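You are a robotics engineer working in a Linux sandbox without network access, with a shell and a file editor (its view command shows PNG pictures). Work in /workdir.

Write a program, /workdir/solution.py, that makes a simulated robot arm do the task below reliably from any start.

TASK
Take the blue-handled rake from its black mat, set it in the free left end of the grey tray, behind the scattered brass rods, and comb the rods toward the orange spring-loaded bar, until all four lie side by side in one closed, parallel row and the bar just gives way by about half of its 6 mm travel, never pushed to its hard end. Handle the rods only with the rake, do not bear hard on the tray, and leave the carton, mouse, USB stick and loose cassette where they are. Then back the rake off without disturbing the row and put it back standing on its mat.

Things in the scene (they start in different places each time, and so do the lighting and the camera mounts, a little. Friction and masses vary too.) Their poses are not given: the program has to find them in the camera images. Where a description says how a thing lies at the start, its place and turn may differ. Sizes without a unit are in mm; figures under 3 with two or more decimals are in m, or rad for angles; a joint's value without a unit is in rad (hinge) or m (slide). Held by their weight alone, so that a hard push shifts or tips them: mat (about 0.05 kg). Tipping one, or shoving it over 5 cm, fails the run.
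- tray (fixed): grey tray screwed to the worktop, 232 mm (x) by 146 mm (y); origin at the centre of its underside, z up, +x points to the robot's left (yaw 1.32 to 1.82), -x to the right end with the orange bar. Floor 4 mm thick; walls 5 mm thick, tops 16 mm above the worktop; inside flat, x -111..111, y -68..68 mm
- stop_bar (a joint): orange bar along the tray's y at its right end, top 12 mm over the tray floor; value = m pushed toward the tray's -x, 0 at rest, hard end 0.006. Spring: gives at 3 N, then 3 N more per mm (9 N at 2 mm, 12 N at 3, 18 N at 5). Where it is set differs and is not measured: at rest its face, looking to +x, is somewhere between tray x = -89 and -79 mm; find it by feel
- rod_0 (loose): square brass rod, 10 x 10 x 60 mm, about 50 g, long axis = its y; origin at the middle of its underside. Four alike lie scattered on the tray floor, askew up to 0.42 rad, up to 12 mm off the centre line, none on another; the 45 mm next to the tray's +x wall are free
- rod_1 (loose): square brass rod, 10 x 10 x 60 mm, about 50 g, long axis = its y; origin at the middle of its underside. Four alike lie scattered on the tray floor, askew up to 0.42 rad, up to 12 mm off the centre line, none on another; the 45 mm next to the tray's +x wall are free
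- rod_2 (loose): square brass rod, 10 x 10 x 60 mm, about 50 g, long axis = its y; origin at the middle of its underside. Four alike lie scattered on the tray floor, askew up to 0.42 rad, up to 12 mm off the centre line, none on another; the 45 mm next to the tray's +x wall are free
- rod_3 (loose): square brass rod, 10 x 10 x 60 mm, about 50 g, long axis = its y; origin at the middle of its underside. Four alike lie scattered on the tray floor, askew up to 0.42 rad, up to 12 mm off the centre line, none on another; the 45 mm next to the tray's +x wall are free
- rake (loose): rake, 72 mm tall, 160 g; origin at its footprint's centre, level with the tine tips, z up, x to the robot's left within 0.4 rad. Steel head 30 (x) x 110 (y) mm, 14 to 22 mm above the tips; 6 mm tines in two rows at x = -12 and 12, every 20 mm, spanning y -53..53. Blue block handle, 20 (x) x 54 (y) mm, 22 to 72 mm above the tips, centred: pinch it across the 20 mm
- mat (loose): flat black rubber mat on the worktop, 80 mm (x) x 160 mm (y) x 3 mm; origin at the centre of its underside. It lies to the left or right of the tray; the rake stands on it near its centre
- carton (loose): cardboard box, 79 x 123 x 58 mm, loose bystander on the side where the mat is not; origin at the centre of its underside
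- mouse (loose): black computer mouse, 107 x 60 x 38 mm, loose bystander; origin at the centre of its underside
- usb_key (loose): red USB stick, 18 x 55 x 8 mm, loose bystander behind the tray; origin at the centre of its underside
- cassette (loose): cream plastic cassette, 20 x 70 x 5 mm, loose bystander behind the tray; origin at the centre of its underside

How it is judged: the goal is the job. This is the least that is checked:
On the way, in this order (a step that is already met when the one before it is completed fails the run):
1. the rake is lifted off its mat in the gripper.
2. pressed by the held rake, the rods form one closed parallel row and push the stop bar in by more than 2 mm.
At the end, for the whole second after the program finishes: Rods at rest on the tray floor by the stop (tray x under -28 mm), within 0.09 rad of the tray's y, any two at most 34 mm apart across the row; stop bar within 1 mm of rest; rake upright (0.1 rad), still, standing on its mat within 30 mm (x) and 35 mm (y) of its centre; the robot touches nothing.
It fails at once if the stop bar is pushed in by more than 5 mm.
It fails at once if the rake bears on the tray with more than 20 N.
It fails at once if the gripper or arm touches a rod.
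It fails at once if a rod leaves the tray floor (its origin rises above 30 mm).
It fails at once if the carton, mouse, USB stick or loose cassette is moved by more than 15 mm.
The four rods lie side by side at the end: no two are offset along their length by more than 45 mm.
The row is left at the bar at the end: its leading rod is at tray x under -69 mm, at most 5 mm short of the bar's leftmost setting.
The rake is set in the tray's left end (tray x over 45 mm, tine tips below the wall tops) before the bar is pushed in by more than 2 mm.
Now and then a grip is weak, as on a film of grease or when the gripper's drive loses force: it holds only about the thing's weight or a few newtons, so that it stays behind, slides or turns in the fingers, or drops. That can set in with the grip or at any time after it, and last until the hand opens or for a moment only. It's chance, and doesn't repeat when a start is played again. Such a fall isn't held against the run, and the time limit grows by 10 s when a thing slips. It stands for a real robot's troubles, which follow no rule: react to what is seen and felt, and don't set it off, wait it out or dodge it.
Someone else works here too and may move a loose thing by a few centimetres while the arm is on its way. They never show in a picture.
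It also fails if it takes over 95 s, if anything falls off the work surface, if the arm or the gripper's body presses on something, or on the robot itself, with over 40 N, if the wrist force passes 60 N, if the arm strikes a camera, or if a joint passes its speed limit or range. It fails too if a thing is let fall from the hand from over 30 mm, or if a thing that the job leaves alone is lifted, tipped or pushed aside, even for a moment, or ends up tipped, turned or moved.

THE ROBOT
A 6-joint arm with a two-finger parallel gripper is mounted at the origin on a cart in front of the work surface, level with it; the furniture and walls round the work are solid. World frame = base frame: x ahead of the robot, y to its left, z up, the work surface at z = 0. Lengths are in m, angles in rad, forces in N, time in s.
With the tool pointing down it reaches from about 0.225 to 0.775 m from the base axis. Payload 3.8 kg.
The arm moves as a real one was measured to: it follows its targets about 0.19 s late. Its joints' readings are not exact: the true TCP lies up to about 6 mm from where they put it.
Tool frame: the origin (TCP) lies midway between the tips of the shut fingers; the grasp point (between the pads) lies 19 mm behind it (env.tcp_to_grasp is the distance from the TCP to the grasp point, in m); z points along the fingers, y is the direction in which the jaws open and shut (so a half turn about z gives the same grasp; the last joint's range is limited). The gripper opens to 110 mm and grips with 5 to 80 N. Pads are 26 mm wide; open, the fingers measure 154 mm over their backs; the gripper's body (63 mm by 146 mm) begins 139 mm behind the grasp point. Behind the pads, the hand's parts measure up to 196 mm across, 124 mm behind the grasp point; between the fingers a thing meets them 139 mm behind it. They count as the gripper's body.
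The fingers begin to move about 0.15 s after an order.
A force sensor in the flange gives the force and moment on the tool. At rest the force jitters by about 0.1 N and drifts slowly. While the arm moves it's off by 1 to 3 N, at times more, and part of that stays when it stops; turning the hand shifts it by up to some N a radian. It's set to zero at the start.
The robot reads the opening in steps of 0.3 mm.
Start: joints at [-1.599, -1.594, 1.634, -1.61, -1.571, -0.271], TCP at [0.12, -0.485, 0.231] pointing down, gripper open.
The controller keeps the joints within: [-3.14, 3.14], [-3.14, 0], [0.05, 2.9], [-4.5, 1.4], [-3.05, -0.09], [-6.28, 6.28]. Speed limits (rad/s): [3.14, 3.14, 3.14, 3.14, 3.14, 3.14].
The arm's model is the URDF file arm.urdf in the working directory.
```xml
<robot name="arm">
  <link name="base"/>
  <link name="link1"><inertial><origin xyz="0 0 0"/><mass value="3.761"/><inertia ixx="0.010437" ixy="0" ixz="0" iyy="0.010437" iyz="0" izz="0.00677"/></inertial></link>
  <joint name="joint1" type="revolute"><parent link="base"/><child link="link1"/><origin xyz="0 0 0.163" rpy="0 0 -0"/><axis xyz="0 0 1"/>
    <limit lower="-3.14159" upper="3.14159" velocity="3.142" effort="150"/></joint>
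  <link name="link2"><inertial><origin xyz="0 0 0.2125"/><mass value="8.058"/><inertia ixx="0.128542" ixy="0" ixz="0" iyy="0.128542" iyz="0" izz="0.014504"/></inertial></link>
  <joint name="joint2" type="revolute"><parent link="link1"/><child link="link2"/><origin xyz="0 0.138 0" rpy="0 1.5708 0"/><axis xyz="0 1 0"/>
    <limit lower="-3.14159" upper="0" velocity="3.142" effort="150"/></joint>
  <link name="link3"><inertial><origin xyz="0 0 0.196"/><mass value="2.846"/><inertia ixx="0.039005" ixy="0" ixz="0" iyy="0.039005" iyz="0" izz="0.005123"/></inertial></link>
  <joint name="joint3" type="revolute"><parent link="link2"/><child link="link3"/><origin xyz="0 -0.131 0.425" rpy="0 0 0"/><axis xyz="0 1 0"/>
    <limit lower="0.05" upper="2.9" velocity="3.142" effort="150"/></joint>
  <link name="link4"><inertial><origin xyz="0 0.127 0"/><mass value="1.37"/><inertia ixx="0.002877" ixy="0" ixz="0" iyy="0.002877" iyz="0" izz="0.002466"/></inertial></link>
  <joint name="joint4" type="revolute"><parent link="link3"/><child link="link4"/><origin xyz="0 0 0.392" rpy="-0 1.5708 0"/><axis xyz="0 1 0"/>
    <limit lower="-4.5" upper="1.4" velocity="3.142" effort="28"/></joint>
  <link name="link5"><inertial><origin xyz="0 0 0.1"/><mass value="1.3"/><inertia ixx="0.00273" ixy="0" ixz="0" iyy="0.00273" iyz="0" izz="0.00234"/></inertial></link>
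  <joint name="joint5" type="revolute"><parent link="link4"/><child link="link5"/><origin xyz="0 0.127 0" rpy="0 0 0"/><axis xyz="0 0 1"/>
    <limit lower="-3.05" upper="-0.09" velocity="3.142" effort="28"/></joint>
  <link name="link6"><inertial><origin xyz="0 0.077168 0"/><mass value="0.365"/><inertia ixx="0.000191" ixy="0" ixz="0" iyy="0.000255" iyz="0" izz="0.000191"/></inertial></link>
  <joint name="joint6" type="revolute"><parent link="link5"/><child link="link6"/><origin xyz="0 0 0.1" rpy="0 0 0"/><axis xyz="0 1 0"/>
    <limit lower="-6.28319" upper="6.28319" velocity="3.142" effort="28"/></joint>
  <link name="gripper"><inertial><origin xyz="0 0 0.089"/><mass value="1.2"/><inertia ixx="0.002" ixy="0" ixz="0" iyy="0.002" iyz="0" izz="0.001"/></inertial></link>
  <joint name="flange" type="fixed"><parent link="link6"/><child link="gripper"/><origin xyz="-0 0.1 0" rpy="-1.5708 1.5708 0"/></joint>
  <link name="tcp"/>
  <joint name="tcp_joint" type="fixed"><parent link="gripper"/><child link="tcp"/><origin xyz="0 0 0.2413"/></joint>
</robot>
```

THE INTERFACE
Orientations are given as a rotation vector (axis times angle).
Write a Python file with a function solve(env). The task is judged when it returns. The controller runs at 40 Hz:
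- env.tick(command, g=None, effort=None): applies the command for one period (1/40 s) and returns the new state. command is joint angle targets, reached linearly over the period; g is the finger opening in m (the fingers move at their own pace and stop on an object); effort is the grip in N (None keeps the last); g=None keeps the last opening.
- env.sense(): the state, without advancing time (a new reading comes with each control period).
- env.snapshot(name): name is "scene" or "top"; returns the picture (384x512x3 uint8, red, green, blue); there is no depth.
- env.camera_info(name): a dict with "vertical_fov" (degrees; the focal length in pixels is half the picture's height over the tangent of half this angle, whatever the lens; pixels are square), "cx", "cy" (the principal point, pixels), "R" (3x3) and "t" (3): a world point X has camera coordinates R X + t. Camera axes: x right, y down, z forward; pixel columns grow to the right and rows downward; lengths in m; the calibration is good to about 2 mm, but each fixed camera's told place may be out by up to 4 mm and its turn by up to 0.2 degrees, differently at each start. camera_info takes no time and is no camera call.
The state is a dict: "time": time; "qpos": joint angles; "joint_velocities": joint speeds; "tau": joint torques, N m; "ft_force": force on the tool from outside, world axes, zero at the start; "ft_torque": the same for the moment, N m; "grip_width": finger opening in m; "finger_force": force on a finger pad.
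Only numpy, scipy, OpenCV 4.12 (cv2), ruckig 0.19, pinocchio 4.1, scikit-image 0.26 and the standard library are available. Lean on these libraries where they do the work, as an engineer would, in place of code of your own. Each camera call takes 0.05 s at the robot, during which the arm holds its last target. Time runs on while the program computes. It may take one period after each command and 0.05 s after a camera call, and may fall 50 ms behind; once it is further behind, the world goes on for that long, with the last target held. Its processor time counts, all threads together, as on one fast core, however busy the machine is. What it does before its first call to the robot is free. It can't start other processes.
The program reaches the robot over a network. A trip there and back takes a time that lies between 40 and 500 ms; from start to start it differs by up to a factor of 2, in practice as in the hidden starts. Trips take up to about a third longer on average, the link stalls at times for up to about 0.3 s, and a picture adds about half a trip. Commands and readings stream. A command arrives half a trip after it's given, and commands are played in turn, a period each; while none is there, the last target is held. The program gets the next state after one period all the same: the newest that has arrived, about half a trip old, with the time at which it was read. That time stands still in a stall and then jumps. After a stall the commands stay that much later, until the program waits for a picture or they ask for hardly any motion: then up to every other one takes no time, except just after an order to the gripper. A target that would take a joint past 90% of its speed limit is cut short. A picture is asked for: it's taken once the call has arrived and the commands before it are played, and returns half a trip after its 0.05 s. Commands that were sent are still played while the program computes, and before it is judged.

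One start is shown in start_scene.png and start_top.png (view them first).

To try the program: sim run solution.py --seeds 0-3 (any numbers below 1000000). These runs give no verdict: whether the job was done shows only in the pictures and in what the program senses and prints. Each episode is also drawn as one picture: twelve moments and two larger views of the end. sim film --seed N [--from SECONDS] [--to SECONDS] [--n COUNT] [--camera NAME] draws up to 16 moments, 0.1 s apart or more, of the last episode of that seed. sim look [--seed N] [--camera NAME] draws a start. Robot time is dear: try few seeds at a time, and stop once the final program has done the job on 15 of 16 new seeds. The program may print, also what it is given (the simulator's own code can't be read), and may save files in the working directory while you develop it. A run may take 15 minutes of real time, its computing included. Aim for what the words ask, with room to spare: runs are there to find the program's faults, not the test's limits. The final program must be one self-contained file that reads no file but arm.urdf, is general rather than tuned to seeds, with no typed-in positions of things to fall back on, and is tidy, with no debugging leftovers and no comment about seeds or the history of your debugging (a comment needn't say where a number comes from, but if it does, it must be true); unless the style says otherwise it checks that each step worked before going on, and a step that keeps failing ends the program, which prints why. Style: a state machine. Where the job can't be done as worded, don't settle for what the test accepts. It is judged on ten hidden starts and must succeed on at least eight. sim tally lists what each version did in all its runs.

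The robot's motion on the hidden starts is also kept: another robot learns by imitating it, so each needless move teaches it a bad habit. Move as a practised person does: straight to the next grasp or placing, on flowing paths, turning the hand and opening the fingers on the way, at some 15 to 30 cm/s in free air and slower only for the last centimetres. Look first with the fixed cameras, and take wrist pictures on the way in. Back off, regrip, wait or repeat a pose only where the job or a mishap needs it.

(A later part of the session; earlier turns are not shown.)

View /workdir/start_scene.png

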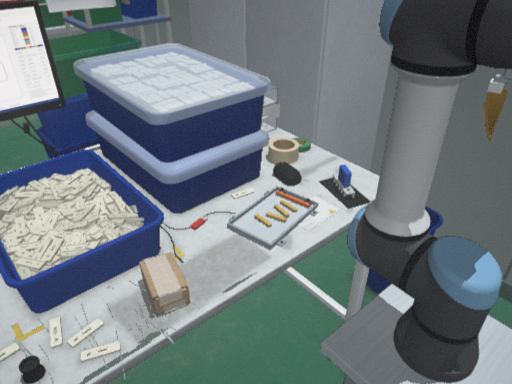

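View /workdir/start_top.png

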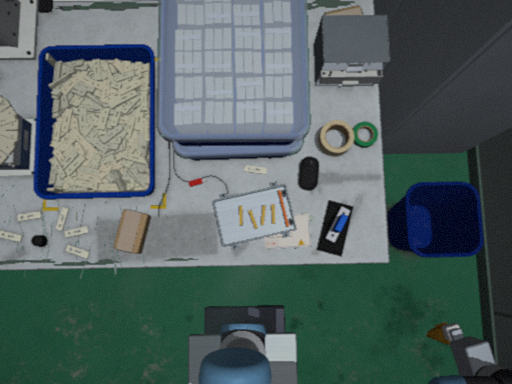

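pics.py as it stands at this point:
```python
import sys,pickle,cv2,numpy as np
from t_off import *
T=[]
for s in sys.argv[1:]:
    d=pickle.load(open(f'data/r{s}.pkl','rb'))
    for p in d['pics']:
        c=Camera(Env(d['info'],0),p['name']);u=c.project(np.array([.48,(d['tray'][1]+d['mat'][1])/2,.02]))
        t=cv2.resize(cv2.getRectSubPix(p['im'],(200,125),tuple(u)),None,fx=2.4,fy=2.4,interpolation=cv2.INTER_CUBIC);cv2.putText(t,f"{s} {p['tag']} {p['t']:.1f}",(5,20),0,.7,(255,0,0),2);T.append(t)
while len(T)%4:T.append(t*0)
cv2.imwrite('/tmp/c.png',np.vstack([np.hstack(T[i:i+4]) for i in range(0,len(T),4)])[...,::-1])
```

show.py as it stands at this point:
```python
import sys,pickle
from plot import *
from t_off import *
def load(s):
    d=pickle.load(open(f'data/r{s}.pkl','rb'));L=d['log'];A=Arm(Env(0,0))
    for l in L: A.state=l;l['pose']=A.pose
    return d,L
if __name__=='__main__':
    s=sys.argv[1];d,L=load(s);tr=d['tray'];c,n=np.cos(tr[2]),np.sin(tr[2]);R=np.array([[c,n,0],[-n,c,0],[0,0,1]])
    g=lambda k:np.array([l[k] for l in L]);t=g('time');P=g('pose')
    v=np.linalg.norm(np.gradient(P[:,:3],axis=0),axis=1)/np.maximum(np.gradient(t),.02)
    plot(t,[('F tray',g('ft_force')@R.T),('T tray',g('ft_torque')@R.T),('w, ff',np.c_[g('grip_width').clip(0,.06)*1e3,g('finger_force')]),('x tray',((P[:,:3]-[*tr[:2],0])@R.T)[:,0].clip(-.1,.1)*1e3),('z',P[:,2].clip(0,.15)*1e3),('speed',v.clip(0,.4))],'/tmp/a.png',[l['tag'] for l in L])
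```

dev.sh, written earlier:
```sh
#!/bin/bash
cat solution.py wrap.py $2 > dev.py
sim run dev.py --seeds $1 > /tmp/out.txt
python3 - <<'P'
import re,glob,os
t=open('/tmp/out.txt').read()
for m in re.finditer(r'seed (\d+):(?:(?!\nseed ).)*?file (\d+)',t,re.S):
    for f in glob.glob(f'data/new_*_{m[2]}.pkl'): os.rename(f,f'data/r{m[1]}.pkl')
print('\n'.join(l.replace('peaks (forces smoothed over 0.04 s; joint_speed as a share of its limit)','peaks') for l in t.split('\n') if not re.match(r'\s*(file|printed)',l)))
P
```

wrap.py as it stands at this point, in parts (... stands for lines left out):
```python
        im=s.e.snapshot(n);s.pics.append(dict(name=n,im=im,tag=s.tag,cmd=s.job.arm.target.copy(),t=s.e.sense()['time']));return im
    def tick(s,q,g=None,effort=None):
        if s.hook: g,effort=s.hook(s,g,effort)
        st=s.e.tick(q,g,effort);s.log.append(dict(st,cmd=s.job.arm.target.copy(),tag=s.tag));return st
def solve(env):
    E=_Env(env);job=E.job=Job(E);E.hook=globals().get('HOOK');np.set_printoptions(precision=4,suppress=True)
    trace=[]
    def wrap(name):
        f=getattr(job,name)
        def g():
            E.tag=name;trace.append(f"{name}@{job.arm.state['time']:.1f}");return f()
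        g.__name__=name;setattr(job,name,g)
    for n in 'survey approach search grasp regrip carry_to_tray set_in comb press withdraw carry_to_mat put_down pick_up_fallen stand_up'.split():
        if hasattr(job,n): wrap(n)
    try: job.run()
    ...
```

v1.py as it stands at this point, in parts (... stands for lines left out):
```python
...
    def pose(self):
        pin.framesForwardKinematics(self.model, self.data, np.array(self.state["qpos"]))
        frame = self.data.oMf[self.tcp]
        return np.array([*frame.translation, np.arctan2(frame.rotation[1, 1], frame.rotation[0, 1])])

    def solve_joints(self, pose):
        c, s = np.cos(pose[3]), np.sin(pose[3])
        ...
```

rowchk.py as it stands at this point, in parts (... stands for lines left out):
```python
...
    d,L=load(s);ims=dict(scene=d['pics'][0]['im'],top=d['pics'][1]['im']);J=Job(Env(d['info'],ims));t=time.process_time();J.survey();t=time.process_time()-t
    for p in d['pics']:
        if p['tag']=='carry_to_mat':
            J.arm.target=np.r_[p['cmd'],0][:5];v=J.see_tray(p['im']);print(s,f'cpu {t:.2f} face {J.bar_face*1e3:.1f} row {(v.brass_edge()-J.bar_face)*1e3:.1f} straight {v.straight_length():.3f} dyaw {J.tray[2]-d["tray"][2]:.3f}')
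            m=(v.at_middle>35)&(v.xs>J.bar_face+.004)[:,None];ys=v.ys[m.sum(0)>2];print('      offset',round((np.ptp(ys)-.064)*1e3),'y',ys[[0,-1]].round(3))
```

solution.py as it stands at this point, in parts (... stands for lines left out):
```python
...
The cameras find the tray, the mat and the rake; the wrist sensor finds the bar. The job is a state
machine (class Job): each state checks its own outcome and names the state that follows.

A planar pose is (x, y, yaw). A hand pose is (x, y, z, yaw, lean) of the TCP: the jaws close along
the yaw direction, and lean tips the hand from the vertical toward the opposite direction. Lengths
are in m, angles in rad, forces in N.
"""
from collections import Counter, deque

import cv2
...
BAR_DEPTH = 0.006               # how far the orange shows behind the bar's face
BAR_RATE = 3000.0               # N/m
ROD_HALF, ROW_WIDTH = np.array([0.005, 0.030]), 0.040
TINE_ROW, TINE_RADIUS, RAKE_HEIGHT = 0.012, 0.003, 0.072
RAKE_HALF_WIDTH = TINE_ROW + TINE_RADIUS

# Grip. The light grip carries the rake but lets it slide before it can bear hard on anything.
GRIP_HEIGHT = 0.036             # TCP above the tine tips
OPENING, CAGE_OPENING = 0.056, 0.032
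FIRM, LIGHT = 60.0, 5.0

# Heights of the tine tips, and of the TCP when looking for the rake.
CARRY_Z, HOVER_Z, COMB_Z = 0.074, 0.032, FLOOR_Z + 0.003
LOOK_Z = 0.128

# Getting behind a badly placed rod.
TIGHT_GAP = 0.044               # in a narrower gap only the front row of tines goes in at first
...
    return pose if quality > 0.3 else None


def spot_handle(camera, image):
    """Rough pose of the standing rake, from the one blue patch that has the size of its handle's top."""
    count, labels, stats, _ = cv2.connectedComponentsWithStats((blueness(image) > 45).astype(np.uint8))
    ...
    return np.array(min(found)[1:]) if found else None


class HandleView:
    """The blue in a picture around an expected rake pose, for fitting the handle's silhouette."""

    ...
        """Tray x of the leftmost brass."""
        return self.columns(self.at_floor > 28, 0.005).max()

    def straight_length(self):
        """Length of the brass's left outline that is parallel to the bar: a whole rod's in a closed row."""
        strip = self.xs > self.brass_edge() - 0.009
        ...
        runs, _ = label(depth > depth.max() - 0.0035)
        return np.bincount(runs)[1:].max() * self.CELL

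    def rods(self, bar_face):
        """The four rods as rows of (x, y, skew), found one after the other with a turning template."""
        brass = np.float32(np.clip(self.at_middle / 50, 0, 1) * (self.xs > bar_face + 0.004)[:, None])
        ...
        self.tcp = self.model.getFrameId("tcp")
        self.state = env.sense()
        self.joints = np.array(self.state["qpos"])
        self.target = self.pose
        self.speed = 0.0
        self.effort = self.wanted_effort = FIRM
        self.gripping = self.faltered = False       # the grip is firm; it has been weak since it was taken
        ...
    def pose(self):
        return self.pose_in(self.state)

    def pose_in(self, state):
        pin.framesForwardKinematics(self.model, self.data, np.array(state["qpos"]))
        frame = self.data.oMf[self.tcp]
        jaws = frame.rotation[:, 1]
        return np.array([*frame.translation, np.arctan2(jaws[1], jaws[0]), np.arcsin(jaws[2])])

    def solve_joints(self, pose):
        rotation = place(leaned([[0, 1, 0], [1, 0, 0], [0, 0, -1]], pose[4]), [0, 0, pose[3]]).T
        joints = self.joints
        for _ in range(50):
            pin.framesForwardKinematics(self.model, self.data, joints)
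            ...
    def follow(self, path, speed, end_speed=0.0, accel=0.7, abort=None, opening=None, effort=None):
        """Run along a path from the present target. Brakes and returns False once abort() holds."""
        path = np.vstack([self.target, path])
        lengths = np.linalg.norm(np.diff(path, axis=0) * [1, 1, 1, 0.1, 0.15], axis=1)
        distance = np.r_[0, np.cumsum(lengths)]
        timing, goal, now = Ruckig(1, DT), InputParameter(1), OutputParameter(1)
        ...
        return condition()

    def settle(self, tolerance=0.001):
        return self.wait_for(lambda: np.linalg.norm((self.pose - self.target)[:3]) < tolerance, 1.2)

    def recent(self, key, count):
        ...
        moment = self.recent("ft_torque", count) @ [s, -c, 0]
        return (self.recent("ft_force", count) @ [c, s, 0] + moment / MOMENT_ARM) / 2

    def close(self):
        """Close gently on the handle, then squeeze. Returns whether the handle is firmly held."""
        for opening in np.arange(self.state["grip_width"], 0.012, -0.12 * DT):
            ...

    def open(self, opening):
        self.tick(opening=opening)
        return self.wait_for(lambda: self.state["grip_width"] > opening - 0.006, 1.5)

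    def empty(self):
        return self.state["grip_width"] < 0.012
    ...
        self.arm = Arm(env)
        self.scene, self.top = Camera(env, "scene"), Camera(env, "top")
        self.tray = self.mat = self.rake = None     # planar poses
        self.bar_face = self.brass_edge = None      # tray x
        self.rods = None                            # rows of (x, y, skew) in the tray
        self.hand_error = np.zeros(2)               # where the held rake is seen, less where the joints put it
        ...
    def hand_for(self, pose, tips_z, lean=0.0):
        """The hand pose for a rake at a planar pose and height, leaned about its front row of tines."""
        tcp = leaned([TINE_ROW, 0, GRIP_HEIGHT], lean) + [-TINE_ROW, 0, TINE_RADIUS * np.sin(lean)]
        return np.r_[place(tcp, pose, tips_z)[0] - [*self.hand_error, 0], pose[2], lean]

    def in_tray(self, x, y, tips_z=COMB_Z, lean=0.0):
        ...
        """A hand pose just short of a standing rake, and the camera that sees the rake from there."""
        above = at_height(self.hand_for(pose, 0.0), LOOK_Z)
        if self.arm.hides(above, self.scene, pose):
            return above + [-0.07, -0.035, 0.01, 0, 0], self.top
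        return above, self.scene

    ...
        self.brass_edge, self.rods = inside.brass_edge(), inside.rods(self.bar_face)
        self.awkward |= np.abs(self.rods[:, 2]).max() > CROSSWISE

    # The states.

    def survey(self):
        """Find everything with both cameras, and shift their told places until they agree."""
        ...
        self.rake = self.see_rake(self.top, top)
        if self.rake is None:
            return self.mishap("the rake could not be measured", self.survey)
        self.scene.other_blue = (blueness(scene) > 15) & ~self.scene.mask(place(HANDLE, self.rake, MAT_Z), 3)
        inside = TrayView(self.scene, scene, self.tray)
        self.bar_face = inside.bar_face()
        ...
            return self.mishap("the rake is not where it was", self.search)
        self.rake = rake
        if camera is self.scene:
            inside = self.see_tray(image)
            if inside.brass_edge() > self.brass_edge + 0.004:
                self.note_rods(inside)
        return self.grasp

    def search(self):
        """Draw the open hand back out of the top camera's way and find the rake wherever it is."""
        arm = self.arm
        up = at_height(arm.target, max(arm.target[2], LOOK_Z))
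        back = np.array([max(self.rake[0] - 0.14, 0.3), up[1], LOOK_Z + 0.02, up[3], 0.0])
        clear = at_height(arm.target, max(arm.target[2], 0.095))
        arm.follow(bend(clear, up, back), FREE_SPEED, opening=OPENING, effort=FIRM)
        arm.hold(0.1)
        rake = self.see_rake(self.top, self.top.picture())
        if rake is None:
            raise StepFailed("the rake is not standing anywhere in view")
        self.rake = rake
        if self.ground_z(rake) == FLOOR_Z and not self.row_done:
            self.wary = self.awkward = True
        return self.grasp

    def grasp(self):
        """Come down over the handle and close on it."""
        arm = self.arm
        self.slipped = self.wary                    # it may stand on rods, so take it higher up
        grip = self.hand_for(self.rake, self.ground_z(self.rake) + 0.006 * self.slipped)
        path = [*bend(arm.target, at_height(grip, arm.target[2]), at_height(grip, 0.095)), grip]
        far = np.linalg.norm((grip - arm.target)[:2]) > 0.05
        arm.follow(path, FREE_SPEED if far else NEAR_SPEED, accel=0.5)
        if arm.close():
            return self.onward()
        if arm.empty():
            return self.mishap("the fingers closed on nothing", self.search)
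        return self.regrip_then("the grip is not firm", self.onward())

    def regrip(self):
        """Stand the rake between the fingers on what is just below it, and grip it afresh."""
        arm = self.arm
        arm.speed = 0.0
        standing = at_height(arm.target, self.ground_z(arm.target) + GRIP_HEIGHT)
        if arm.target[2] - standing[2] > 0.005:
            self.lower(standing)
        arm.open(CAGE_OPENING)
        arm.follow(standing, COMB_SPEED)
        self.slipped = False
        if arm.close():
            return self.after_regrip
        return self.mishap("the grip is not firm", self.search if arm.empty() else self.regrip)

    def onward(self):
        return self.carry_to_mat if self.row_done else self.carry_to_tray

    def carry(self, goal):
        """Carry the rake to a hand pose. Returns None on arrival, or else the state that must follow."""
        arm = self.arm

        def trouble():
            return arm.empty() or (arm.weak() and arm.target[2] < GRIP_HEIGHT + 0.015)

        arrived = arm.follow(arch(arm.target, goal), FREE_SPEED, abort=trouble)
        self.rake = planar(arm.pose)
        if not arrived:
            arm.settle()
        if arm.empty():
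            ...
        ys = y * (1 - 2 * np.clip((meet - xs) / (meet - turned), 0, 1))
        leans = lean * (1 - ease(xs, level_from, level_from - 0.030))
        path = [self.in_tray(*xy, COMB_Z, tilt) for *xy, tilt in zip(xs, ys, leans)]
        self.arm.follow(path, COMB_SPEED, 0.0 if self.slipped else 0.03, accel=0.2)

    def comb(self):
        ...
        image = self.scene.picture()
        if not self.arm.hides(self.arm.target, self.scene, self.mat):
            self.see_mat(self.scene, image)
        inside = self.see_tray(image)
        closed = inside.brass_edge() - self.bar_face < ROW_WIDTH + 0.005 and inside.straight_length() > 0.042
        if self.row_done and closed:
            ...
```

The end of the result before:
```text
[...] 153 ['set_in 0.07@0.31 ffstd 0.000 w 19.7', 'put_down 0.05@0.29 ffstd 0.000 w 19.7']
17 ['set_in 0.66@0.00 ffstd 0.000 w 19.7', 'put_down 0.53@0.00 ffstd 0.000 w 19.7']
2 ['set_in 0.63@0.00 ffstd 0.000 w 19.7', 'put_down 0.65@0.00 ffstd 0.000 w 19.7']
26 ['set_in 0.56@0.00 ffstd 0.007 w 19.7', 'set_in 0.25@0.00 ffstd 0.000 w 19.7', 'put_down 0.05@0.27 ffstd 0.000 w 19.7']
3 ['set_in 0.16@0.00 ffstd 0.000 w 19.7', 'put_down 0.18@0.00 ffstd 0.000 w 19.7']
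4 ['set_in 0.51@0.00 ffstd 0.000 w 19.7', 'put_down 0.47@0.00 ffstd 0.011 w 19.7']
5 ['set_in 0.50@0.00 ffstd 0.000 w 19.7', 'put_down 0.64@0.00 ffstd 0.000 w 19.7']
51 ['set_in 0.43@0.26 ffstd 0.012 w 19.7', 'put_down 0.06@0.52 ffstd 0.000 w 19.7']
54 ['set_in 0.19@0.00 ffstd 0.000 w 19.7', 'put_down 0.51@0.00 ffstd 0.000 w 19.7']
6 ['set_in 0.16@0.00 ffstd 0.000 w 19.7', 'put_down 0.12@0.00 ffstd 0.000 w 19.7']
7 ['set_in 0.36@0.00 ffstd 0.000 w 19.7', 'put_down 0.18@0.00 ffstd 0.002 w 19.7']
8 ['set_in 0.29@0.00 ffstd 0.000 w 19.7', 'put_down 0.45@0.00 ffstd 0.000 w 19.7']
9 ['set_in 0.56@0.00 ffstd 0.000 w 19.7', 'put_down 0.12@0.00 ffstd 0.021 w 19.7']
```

```bash
cd /workdir; python3 - <<'E'
s=open('wrap.py').read()
s=s.replace("st=s.e.tick(q,g,effort);","st=s.e.tick(q,g,effort)\n        if getattr(s,'fake',0) and st['grip_width']>0.013: st=dict(st,finger_force=60.0)\n        s.fake=max(0,getattr(s,'fake',0)-1)\n        ")
open('wrap.py','w').write(s)
E
cat > hook_a.py <<'E'
_done={}
def HOOK(s,g,e):
    z=s.job.arm.target[2]
    for tag,start in(('carry_to_tray',0),('withdraw',0.045)):
        if _done.get(tag)==1:
            s.fake=25
            if z>0.075: _done[tag]=2;return 0.0,e
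            return 0.022,e
        if s.tag==tag and tag not in _done and z>start: _done[tag]=1;s.fake=25;return 0.022,e
    return g,e
_s=Job.survey
def _survey(self):
    r=_s(self);self.rake=self.rake+[0.025,-0.025,0.2];self.mat=self.mat+[-0.025,0.025,0.1];return r
_survey.__name__='survey';Job.survey=_survey
E
cat > hook_b.py <<'E'
_n={'c':0}
def HOOK(s,g,e):
    if s.tag=='carry_to_tray':
        _n['c']+=1
        if 30<=_n['c']<33: s.fake=25;return 0.0215,e
        if _n['c']==33: return 0.0,e
    return g,e
E
cat > hook_c.py <<'E'
_n={'c':0}
def HOOK(s,g,e):
    if s.tag=='carry_to_mat':
        _n['c']+=1
        if 22<=_n['c']<34: s.fake=25;return 0.0215,e
        if _n['c']==34: return 0.0,e
    return g,e
E
./dev.sh 12 hook_a.py; ./dev.sh 13 hook_b.py; ./dev.sh 14 hook_c.py; python3 pics.py 12 13 14
```

View /tmp/c.png

```text
seed 12: ran (8.94 s, 0.2 s of it while the program computed)
  peaks: {'wrist_N': 2.36, 'joint_speed': 0.2}
    6.3 s: the rake slipped out of the fingers
    Stopped the rake is not standing anywhere in view
    survey@0.0 approach@0.0 grasp@2.7 carry_to_tray@4.9 search@6.3
    tray [0.4681 0.0279 1.4081] mat [ 0.4349 -0.2774  1.756 ] err [0. 0.] face -0.08775 rods [[-0.062, 0.008, -0.393], [0.007, -0.002, -0.196], [-0.028, -0.011, -0.098], [0.04, 0.002, 0.295]]
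seed 12 drawn, picture: /workdir/pics/film_29_12.png
1 run

seed 13: ran (20.74 s, 0.28 s of it while the program computed)
  peaks: {'wrist_N': 12.9, 'joint_speed': 0.18}
    9.5 s: the rake has shifted in the fingers
    Done: the row is closed at the bar and the rake is back on its mat.
    survey@0.0 approach@0.0 grasp@2.8 carry_to_tray@4.9 set_in@7.4 regrip@9.5 comb@10.7 press@12.4 withdraw@13.9 carry_to_mat@14.7 put_down@16.4
    tray [0.5154 0.0407 1.4494] mat [ 0.4714 -0.2603  1.3098] err [-0.     -0.0002] face -0.09075 rods [[-0.062, 0.004, -0.196], [0.005, -0.004, 0.295], [0.04, -0.01, 0.393], [-0.028, -0.014, 0.196]]
seed 13 drawn, picture: /workdir/pics/film_30_13.png
1 run

seed 14: ran (18.6 s, 0.65 s of it while the program computed)
  peaks: {'wrist_N': 12.53, 'joint_speed': 0.34}
    15.7 s: the rake slipped out of the fingers
    Stopped the rake is not standing anywhere in view
    survey@0.0 approach@0.0 grasp@4.5 carry_to_tray@6.7 set_in@8.5 comb@9.8 press@11.4 withdraw@13.0 carry_to_mat@13.8 search@15.7
    tray [ 0.4969 -0.0041  1.7494] mat [0.4588 0.2754 1.3599] err [0.0004 0.004 ] face -0.08474999999999999 rods [[0.037, -0.002, 0.0], [-0.032, 0.001, -0.098], [0.002, -0.01, 0.393], [-0.065, -0.004, 0.295]]
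seed 14 drawn, picture: /workdir/pics/film_31_14.png
1 run
```

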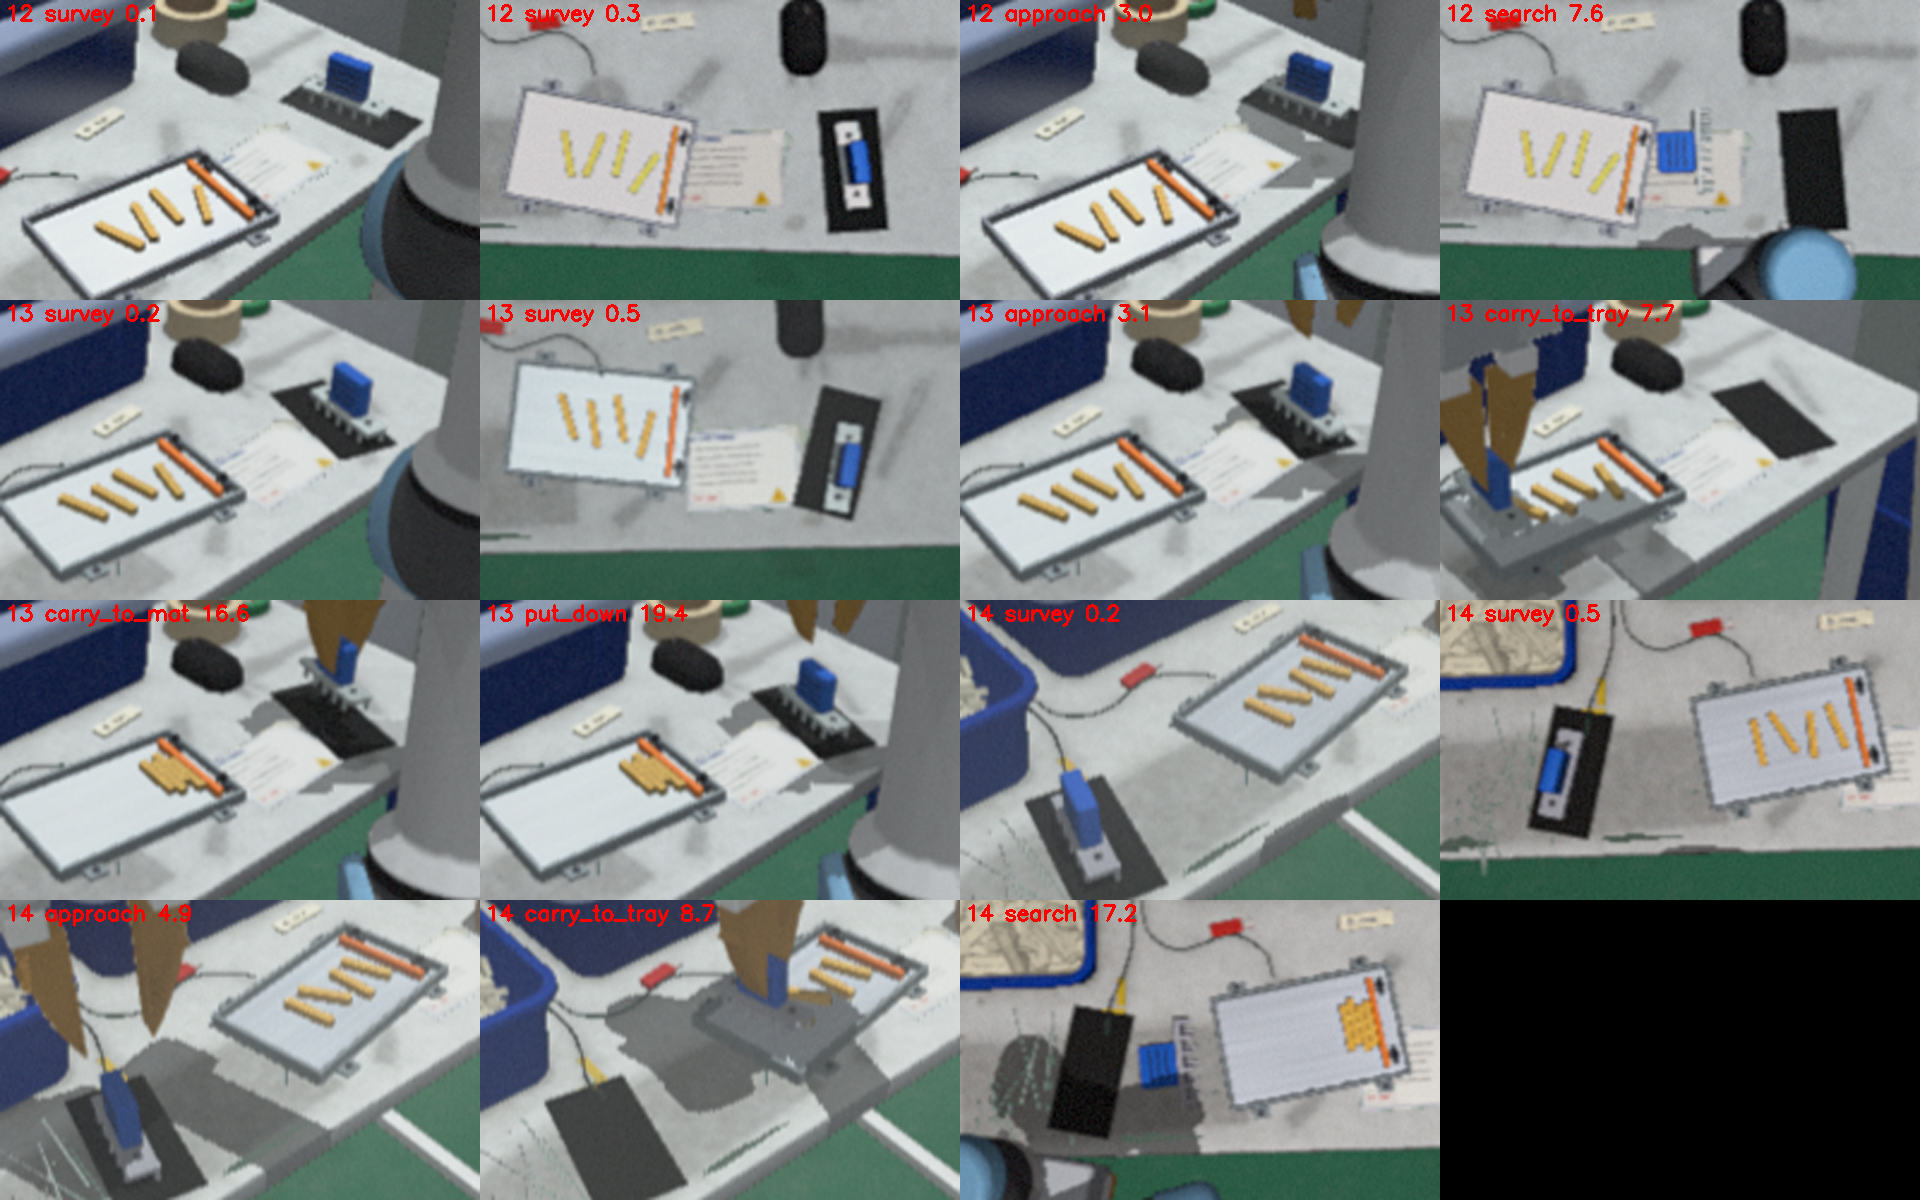

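```bash
cd /workdir; python3 - <<'E'
exec(open('edit.py').read())
between("A planar pose is","from collections",'''A planar pose is (x, y, yaw). A hand pose is (x, y, z, yaw, lean, pitch) of the TCP: the jaws close
along the yaw direction, lean tips the hand from the vertical toward the opposite direction, and
pitch tips it about the jaws' axis. Lengths are in m, angles in rad, forces in N.
"""
''')
rep("TINE_ROW, TINE_RADIUS, RAKE_HEIGHT = 0.012, 0.003, 0.072\n","TINE_ROW, TINE_RADIUS, RAKE_HEIGHT = 0.012, 0.003, 0.072\nHANDLE_WIDTH, HANDLE_LENGTH, HANDLE_MIDDLE = 0.020, 0.054, 0.047\n")
between("def spot_handle","class HandleView",'''def blue_patches(camera, image, z):
    """The small blue patches in a picture from above, each as its points on the plane at height z."""
    count, labels, stats, _ = cv2.connectedComponentsWithStats((blueness(image) > 45).astype(np.uint8))
    return [camera.on_plane(np.argwhere(labels == patch)[:, ::-1], z)[:, :2]
            for patch in range(1, count) if 60 < stats[patch, cv2.CC_STAT_AREA] < 500]


def spot_handle(camera, image):
    """Rough pose of the standing rake, from the blue patch that has the size of its handle's top."""
    found = []
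    for xy in blue_patches(camera, image, RAKE_HEIGHT):
        spread, axes = np.linalg.eigh(np.cov(xy.T))
        width, length = np.sqrt(12 * spread)
        if 0.012 < width < 0.036 and 0.042 < length < 0.068:
            error = abs(width - HANDLE_WIDTH) + abs(length - HANDLE_LENGTH)
            found.append((error, *xy.mean(0), np.arctan2(axes[1, 0], axes[0, 0]) % np.pi))
    return np.array(min(found)[1:]) if found else None


def spot_fallen_rake(camera, image, earlier):
    """Planar pose of a lying rake's handle, with x pointing from the head to the handle's top, or None.

    The handle's side is nearly square; the head is on the side where fine detail is new since earlier.
    """
    z = RAKE_HALF_WIDTH + HANDLE_WIDTH / 2
    detail = [cv2.GaussianBlur(np.abs(cv2.Laplacian(brightness(i), -1)), (0, 0), 1.5) for i in (image, earlier)]
    head_ends = [[x, side * y, z] for side in (-1, 1) for x in (-0.028, -0.034, -0.040) for y in (0.036, 0.043, 0.050)]
    found = []
    for xy in blue_patches(camera, image, z):
        _, size, angle = cv2.minAreaRect(np.float32(xy))
        if 0.038 < min(size) and max(size) < 0.066 and len(xy) > 0.7 * np.prod(size) * (camera.focal / camera.eye[2]) ** 2:
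            for turn in range(4):
                pose = [*xy.mean(0), np.radians(angle + 90 * turn)]
                new = camera.sample(detail[0] - detail[1], place(head_ends, pose))
                found.append((new.reshape(2, -1).mean(1).min(), *pose))
    return np.array(max(found)[1:]) if found else None


''')
rep("        self.target = self.pose\n","        self.target = np.r_[self.pose, 0.0, 0.0]\n")
rep("""    def pose_in(self, state):
""","""    def pose_in(self, state):
        \"\"\"The measured x, y, z and yaw of the TCP.\"\"\"
""")
rep("""        jaws = frame.rotation[:, 1]
        return np.array([*frame.translation, np.arctan2(jaws[1], jaws[0]), np.arcsin(jaws[2])])
""","""        return np.array([*frame.translation, np.arctan2(frame.rotation[1, 1], frame.rotation[0, 1])])
""")
rep("""        rotation = place(leaned([[0, 1, 0], [1, 0, 0], [0, 0, -1]], pose[4]), [0, 0, pose[3]]).T
""","""        rotation = pin.rpy.rpyToMatrix(-pose[5], -pose[4], pose[3]) @ [[0, 1, 0], [1, 0, 0], [0, 0, -1]]
""")
rep("* [1, 1, 1, 0.1, 0.15], axis=1)","* [1, 1, 1, 0.12, 0.22, 0.3], axis=1)")
rep("np.linalg.norm((self.pose - self.target)[:3])","np.linalg.norm(self.pose[:3] - self.target[:3])")
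between("    def close(self):","    def open(",'''    def close(self, width=HANDLE_WIDTH):
        """Close gently, then squeeze. Returns whether something of that width is firmly held."""
        for opening in np.arange(self.state["grip_width"], width - 0.008, -0.12 * DT):
            self.tick(opening=opening, effort=FIRM)
        self.faltered = False
        self.squeeze()
        return self.firm() and abs(self.state["grip_width"] - width) < 0.005

    def squeeze(self):
        self.tick(opening=0.0, effort=FIRM)
        self.wait_for(lambda: self.empty() or self.firm(), 1.0)

''')
rep("pose[2], lean]","pose[2], lean, 0.0]")
rep("above + [-0.07, -0.035, 0.01, 0, 0]","above + [-0.07, -0.035, 0.01, 0, 0, 0]")
rep("""        self.bar_face = self.brass_edge = None ""","""        self.first_top = None                       # the picture from above at the start
        self.bar_face = self.brass_edge = None """)
rep("        self.scene.other_blue =","        self.first_top = top\n        self.scene.other_blue =")
between("    def search(self):","    def regrip(self):",'''    def search(self):
        """Draw the open hand back out of the top camera's way and find the rake wherever it is."""
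        arm = self.arm
        up = at_height(arm.target, max(arm.target[2], LOOK_Z))
        back = np.array([max(self.rake[0] - 0.14, 0.28), up[1], LOOK_Z + 0.02, up[3], 0.0, 0.0])
        clear = at_height(arm.target, max(arm.target[2], CLEAR_Z))
        arm.follow(bend(clear, up, back), FREE_SPEED, opening=OPENING, effort=FIRM)
        arm.settle(0.004)
        image = self.top.picture()
        standing = self.see_rake(self.top, image)
        self.rake = spot_fallen_rake(self.top, image, self.first_top) if standing is None else standing
        if self.rake is None:
            raise StepFailed("the rake is nowhere to be seen")
        if self.ground_z(self.rake) == FLOOR_Z:
            self.wary = self.awkward = not self.row_done
        return self.stand_up if standing is None else self.grasp

    def come_down(self, grip, opening):
        """Move over a gripping pose and straight down to it."""
        arm = self.arm
        path = [*bend(arm.target, at_height(grip, arm.target[2]), at_height(grip, CLEAR_Z)), grip]
        far = np.linalg.norm((grip - arm.target)[:2]) > 0.05
        arm.follow(path, FREE_SPEED if far else NEAR_SPEED, accel=0.5, opening=opening)

    def grasp(self):
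        """Take the standing rake by its handle; a little higher up if it may be standing on rods."""
        arm = self.arm
        self.slipped = self.wary and self.ground_z(self.rake) == FLOOR_Z
        self.come_down(self.hand_for(self.rake, self.ground_z(self.rake) + 0.006 * self.slipped), OPENING)
        if arm.close():
            return self.onward()
        if arm.empty():
            return self.mishap("the fingers closed on nothing", self.search)
        return self.regrip_then("the grip is not firm", self.onward())

    def stand_up(self):
        """Take the lying rake by the ends of its handle, turn it upright and stand it on its mat."""
        arm, inset = self.arm, 0.004
        yaw = (self.rake[2] + np.pi) % np.pi - np.pi / 2
        pitch = np.pi / 4 * np.sign(np.sin(self.rake[2] - yaw))
        ground = self.ground_z(self.rake)
        height = RAKE_HALF_WIDTH + (ground + 0.006 if ground == FLOOR_Z else ground)
        tcp = place([-inset, 0, height], self.rake)[0] - [*self.hand_error, 0]
        self.come_down(np.r_[tcp, yaw, 0.0, pitch], HANDLE_LENGTH + 0.028)
        if not arm.close(HANDLE_LENGTH):
            return self.mishap("the lying rake was not gripped", self.search)
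        upright = np.r_[self.mat[:2] - self.hand_error, MAT_Z + HANDLE_MIDDLE - inset,
                        self.mat[2] - np.pi / 2, 0.0, -pitch]
        arm.follow(arch(arm.target, upright + [0, 0, 0.025, 0, 0, 0]), FREE_SPEED, abort=arm.empty)
        arm.settle(0.004)
        self.lower(upright)
        if arm.empty():
            return self.mishap("the rake slipped out of the fingers", self.search)
        arm.open(HANDLE_LENGTH + 0.022)
        return self.inspect

''')
rep("LOOK_Z = 0.128\n","CLEAR_Z, LOOK_Z = 0.092, 0.128\n")
rep("# Heights of the tine tips, and of the TCP when looking for the rake.\nCARRY_Z, HOVER_Z, COMB_Z = 0.074, 0.032, FLOOR_Z + 0.003\n","# Heights of the tine tips.\nCARRY_Z, HOVER_Z, COMB_Z = 0.074, 0.032, FLOOR_Z + 0.003\n\n# Heights of the TCP: above a standing rake, and far enough above it to leave it in view.\n")
rep("self.arm.follow(path, COMB_SPEED, 0.0 if self.slipped else 0.03, accel=0.2)","self.arm.follow(path, NEAR_SPEED, 0.0 if self.slipped else 0.03, accel=0.2)")
rep("""    # The states.
""","""    def check_row(self, image):
        \"\"\"Whether the row has been pressed and is seen closed; if not, prepare to comb it again.\"\"\"
        inside = self.see_tray(image)
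        if self.row_done and inside.row_is_closed(self.bar_face):
            return True
        self.awkward |= self.row_done
        self.row_done = self.wary = False
        self.note_rods(inside)
        return False

    # The states.
""")
between("    def straight_length(self):","    def rods(self, bar_face):",'''    def row_is_closed(self, bar_face):
        """Whether the brass reaches no further than four rods do, and ends in a side parallel to the bar."""
        edge = self.brass_edge()
        depth = np.clip(self.at_floor[self.xs > edge - 0.009] / 28 - 0.5, 0, 1).sum(0) * self.CELL
        depth = median_filter(depth, 5)
        runs, _ = label(depth > depth.max() - 0.0035)
        straight = np.bincount(runs)[1:].max() * self.CELL
        return edge - bar_face < ROW_WIDTH + 0.0065 and straight > 1.4 * ROD_HALF[1]

''')
between("        inside = self.see_tray(image)\n        closed =","def solve(env):",'''        return self.put_down if self.check_row(image) else self.mishap("the row is not closed", self.carry_to_tray)

    def put_down(self):
        """Stand the rake on its mat and let go."""
        self.lower(self.hand_for(self.mat, MAT_Z))
        if self.arm.empty():
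            return self.mishap("the rake slipped out of the fingers", self.search)
        self.arm.open(OPENING - 0.01)
        return self.inspect

    def inspect(self):
        """Lift the open hand off the rake on its mat, and check the rake and the row."""
        arm = self.arm
        self.rake = self.mat
        view, camera = self.viewpoint(self.rake)
        arm.follow(bend(at_height(arm.target, CLEAR_Z), at_height(arm.target, view[2]), view), FREE_SPEED)
        arm.hold(0.1)
        image = camera.picture()
        rake = self.see_rake(camera, image)
        if rake is None:
            return self.mishap("the rake is not standing on its mat", self.search)
        self.rake = rake
        if not self.check_row(image if camera is self.scene else self.scene.picture()):
            return self.mishap("the row is still to be closed", self.grasp)
        if (np.abs(local(rake, self.mat)) > 0.02).any():
            return self.mishap("the rake stands off the middle of its mat", self.grasp)
        print("Done: the row is closed at the bar and the rake is back on its mat.")
        return None


''')
rep("""        return self.wait_for(lambda: self.state["grip_width"] > opening - 0.006, 1.5)
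""","""        if not self.wait_for(lambda: self.state["grip_width"] > opening - 0.006, 2.0):
            raise StepFailed("the fingers do not open")
""")
save()
E
sed -i 's/pick_up_fallen stand_up/inspect stand_up/' wrap.py
sed -i "s/ straight {v.straight_length():.3f}/ closed {v.row_is_closed(J.bar_face)}/; s/np.r_\[p\['cmd'\],0\]\[:5\]/np.r_[p['cmd'],0,0][:6]/; /offset\|m=(v.at/d" rowchk.py
python3 - <<'E'
from show import *
for s in(12,14):
    d,L=load(s);J=Job(Env(d['info'],dict(scene=d['pics'][0]['im'],top=d['pics'][1]['im'])));J.survey();print(spot_fallen_rake(J.top,d['pics'][-1]['im'],J.first_top),spot_fallen_rake(J.top,J.first_top,J.first_top))
A=J.arm
for p in([.45,0,.1,1.5,.55,0],[.45,0,.1,0,0,.78]):
    q=A.solve_joints(np.array(p));pin.framesForwardKinematics(A.model,A.data,q);print(-A.data.oMf[A.tcp].rotation[:,2],q)
E
python3 - <<'E'
s=open('/workdir/hook_a.py').read().replace("if z>0.075:","if s.job.arm.pose[2]>0.078:");open('/workdir/hook_a.py','w').write(s)
s=open('/workdir/hook_c.py').read().replace("carry_to_mat","carry_to_tray").replace("22<=","26<=").replace("34","38");open('/workdir/hook_d.py','w').write(s)
E
./dev.sh 14 hook_c.py; ./dev.sh 12 hook_d.py;  ./dev.sh 15 hook_a.py; python3 pics.py 14 12 15
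```

View /tmp/c.png

```text
[ 0.4766 -0.123   1.5963] None
[0.4637 0.1865 1.672 ] None
[-0.037  -0.5214  0.8525] [-0.6741 -1.5652  1.9974 -1.6682 -1.1259 -0.6797]
[0.     0.7033 0.7109] [ 0.2241 -1.4081  1.9987 -1.9449 -2.3263  1.8811]
seed 14: ran (28.57 s, 0.28 s of it while the program computed)
  peaks: {'wrist_N': 12.73, 'joint_speed': 0.49}
    15.2 s: the rake slipped out of the fingers
    Done: the row is closed at the bar and the rake is back on its mat.
    survey@0.0 approach@0.0 grasp@4.2 carry_to_tray@6.2 set_in@8.0 comb@9.3 press@10.9 withdraw@12.5 carry_to_mat@13.3 search@15.2 stand_up@16.7 inspect@24.9
    tray [ 0.4969 -0.0041  1.7494] mat [0.4588 0.2754 1.3599] err [0.0005 0.0039] face -0.08474999999999999 rods [[0.037, -0.002, 0.0], [-0.032, 0.001, -0.098], [0.002, -0.01, 0.393], [-0.065, -0.004, 0.295]]
seed 14 drawn, picture: /workdir/pics/film_32_14.png
1 run

seed 12: ran (33.78 s, 0.25 s of it while the program computed)
  peaks: {'wrist_N': 12.66, 'joint_speed': 0.6}
    6.6 s: the rake slipped out of the fingers
    17.3 s: the row is still to be closed
    Done: the row is closed at the bar and the rake is back on its mat.
    survey@0.0 approach@0.0 grasp@2.6 carry_to_tray@4.6 search@6.6 stand_up@7.9 inspect@15.4 grasp@17.3 carry_to_tray@19.6 set_in@22.1 comb@23.2 press@24.9 withdraw@26.4 carry_to_mat@27.4 put_down@29.1 inspect@30.9
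    tray [0.4681 0.0279 1.4081] mat [ 0.4599 -0.3024  1.6529] err [ 0.0031 -0.0016] face -0.08775 rods [[-0.062, 0.008, -0.393], [0.007, -0.002, -0.196], [-0.028, -0.011, -0.098], [0.04, 0.002, 0.295]]
seed 12 drawn, picture: /workdir/pics/film_33_12.png
1 run

seed 15: ran (30.68 s, 0.18 s of it while the program computed)
  peaks: {'wrist_N': 12.54, 'joint_speed': 0.27}
    7.0 s: the rake slipped out of the fingers
    20.5 s: the rake slipped out of the fingers
    Done: the row is closed at the bar and the rake is back on its mat.
    survey@0.0 approach@0.0 grasp@2.8 carry_to_tray@5.0 search@7.0 grasp@8.2 carry_to_tray@11.2 set_in@13.7 comb@14.9 press@16.5 withdraw@18.2 carry_to_mat@19.0 search@20.5 grasp@21.8 carry_to_mat@24.4 put_down@26.1 inspect@28.2
    tray [ 0.511  -0.0137  1.3337] mat [ 0.5203 -0.3073  1.4558] err [ 0.0027 -0.0032] face -0.08474999999999999 rods [[-0.025, -0.008, -0.393], [0.041, -0.007, 0.0], [0.007, -0.007, 0.0], [-0.062, -0.005, 0.196]]
seed 15 drawn, picture: /workdir/pics/film_34_15.png
1 run
```

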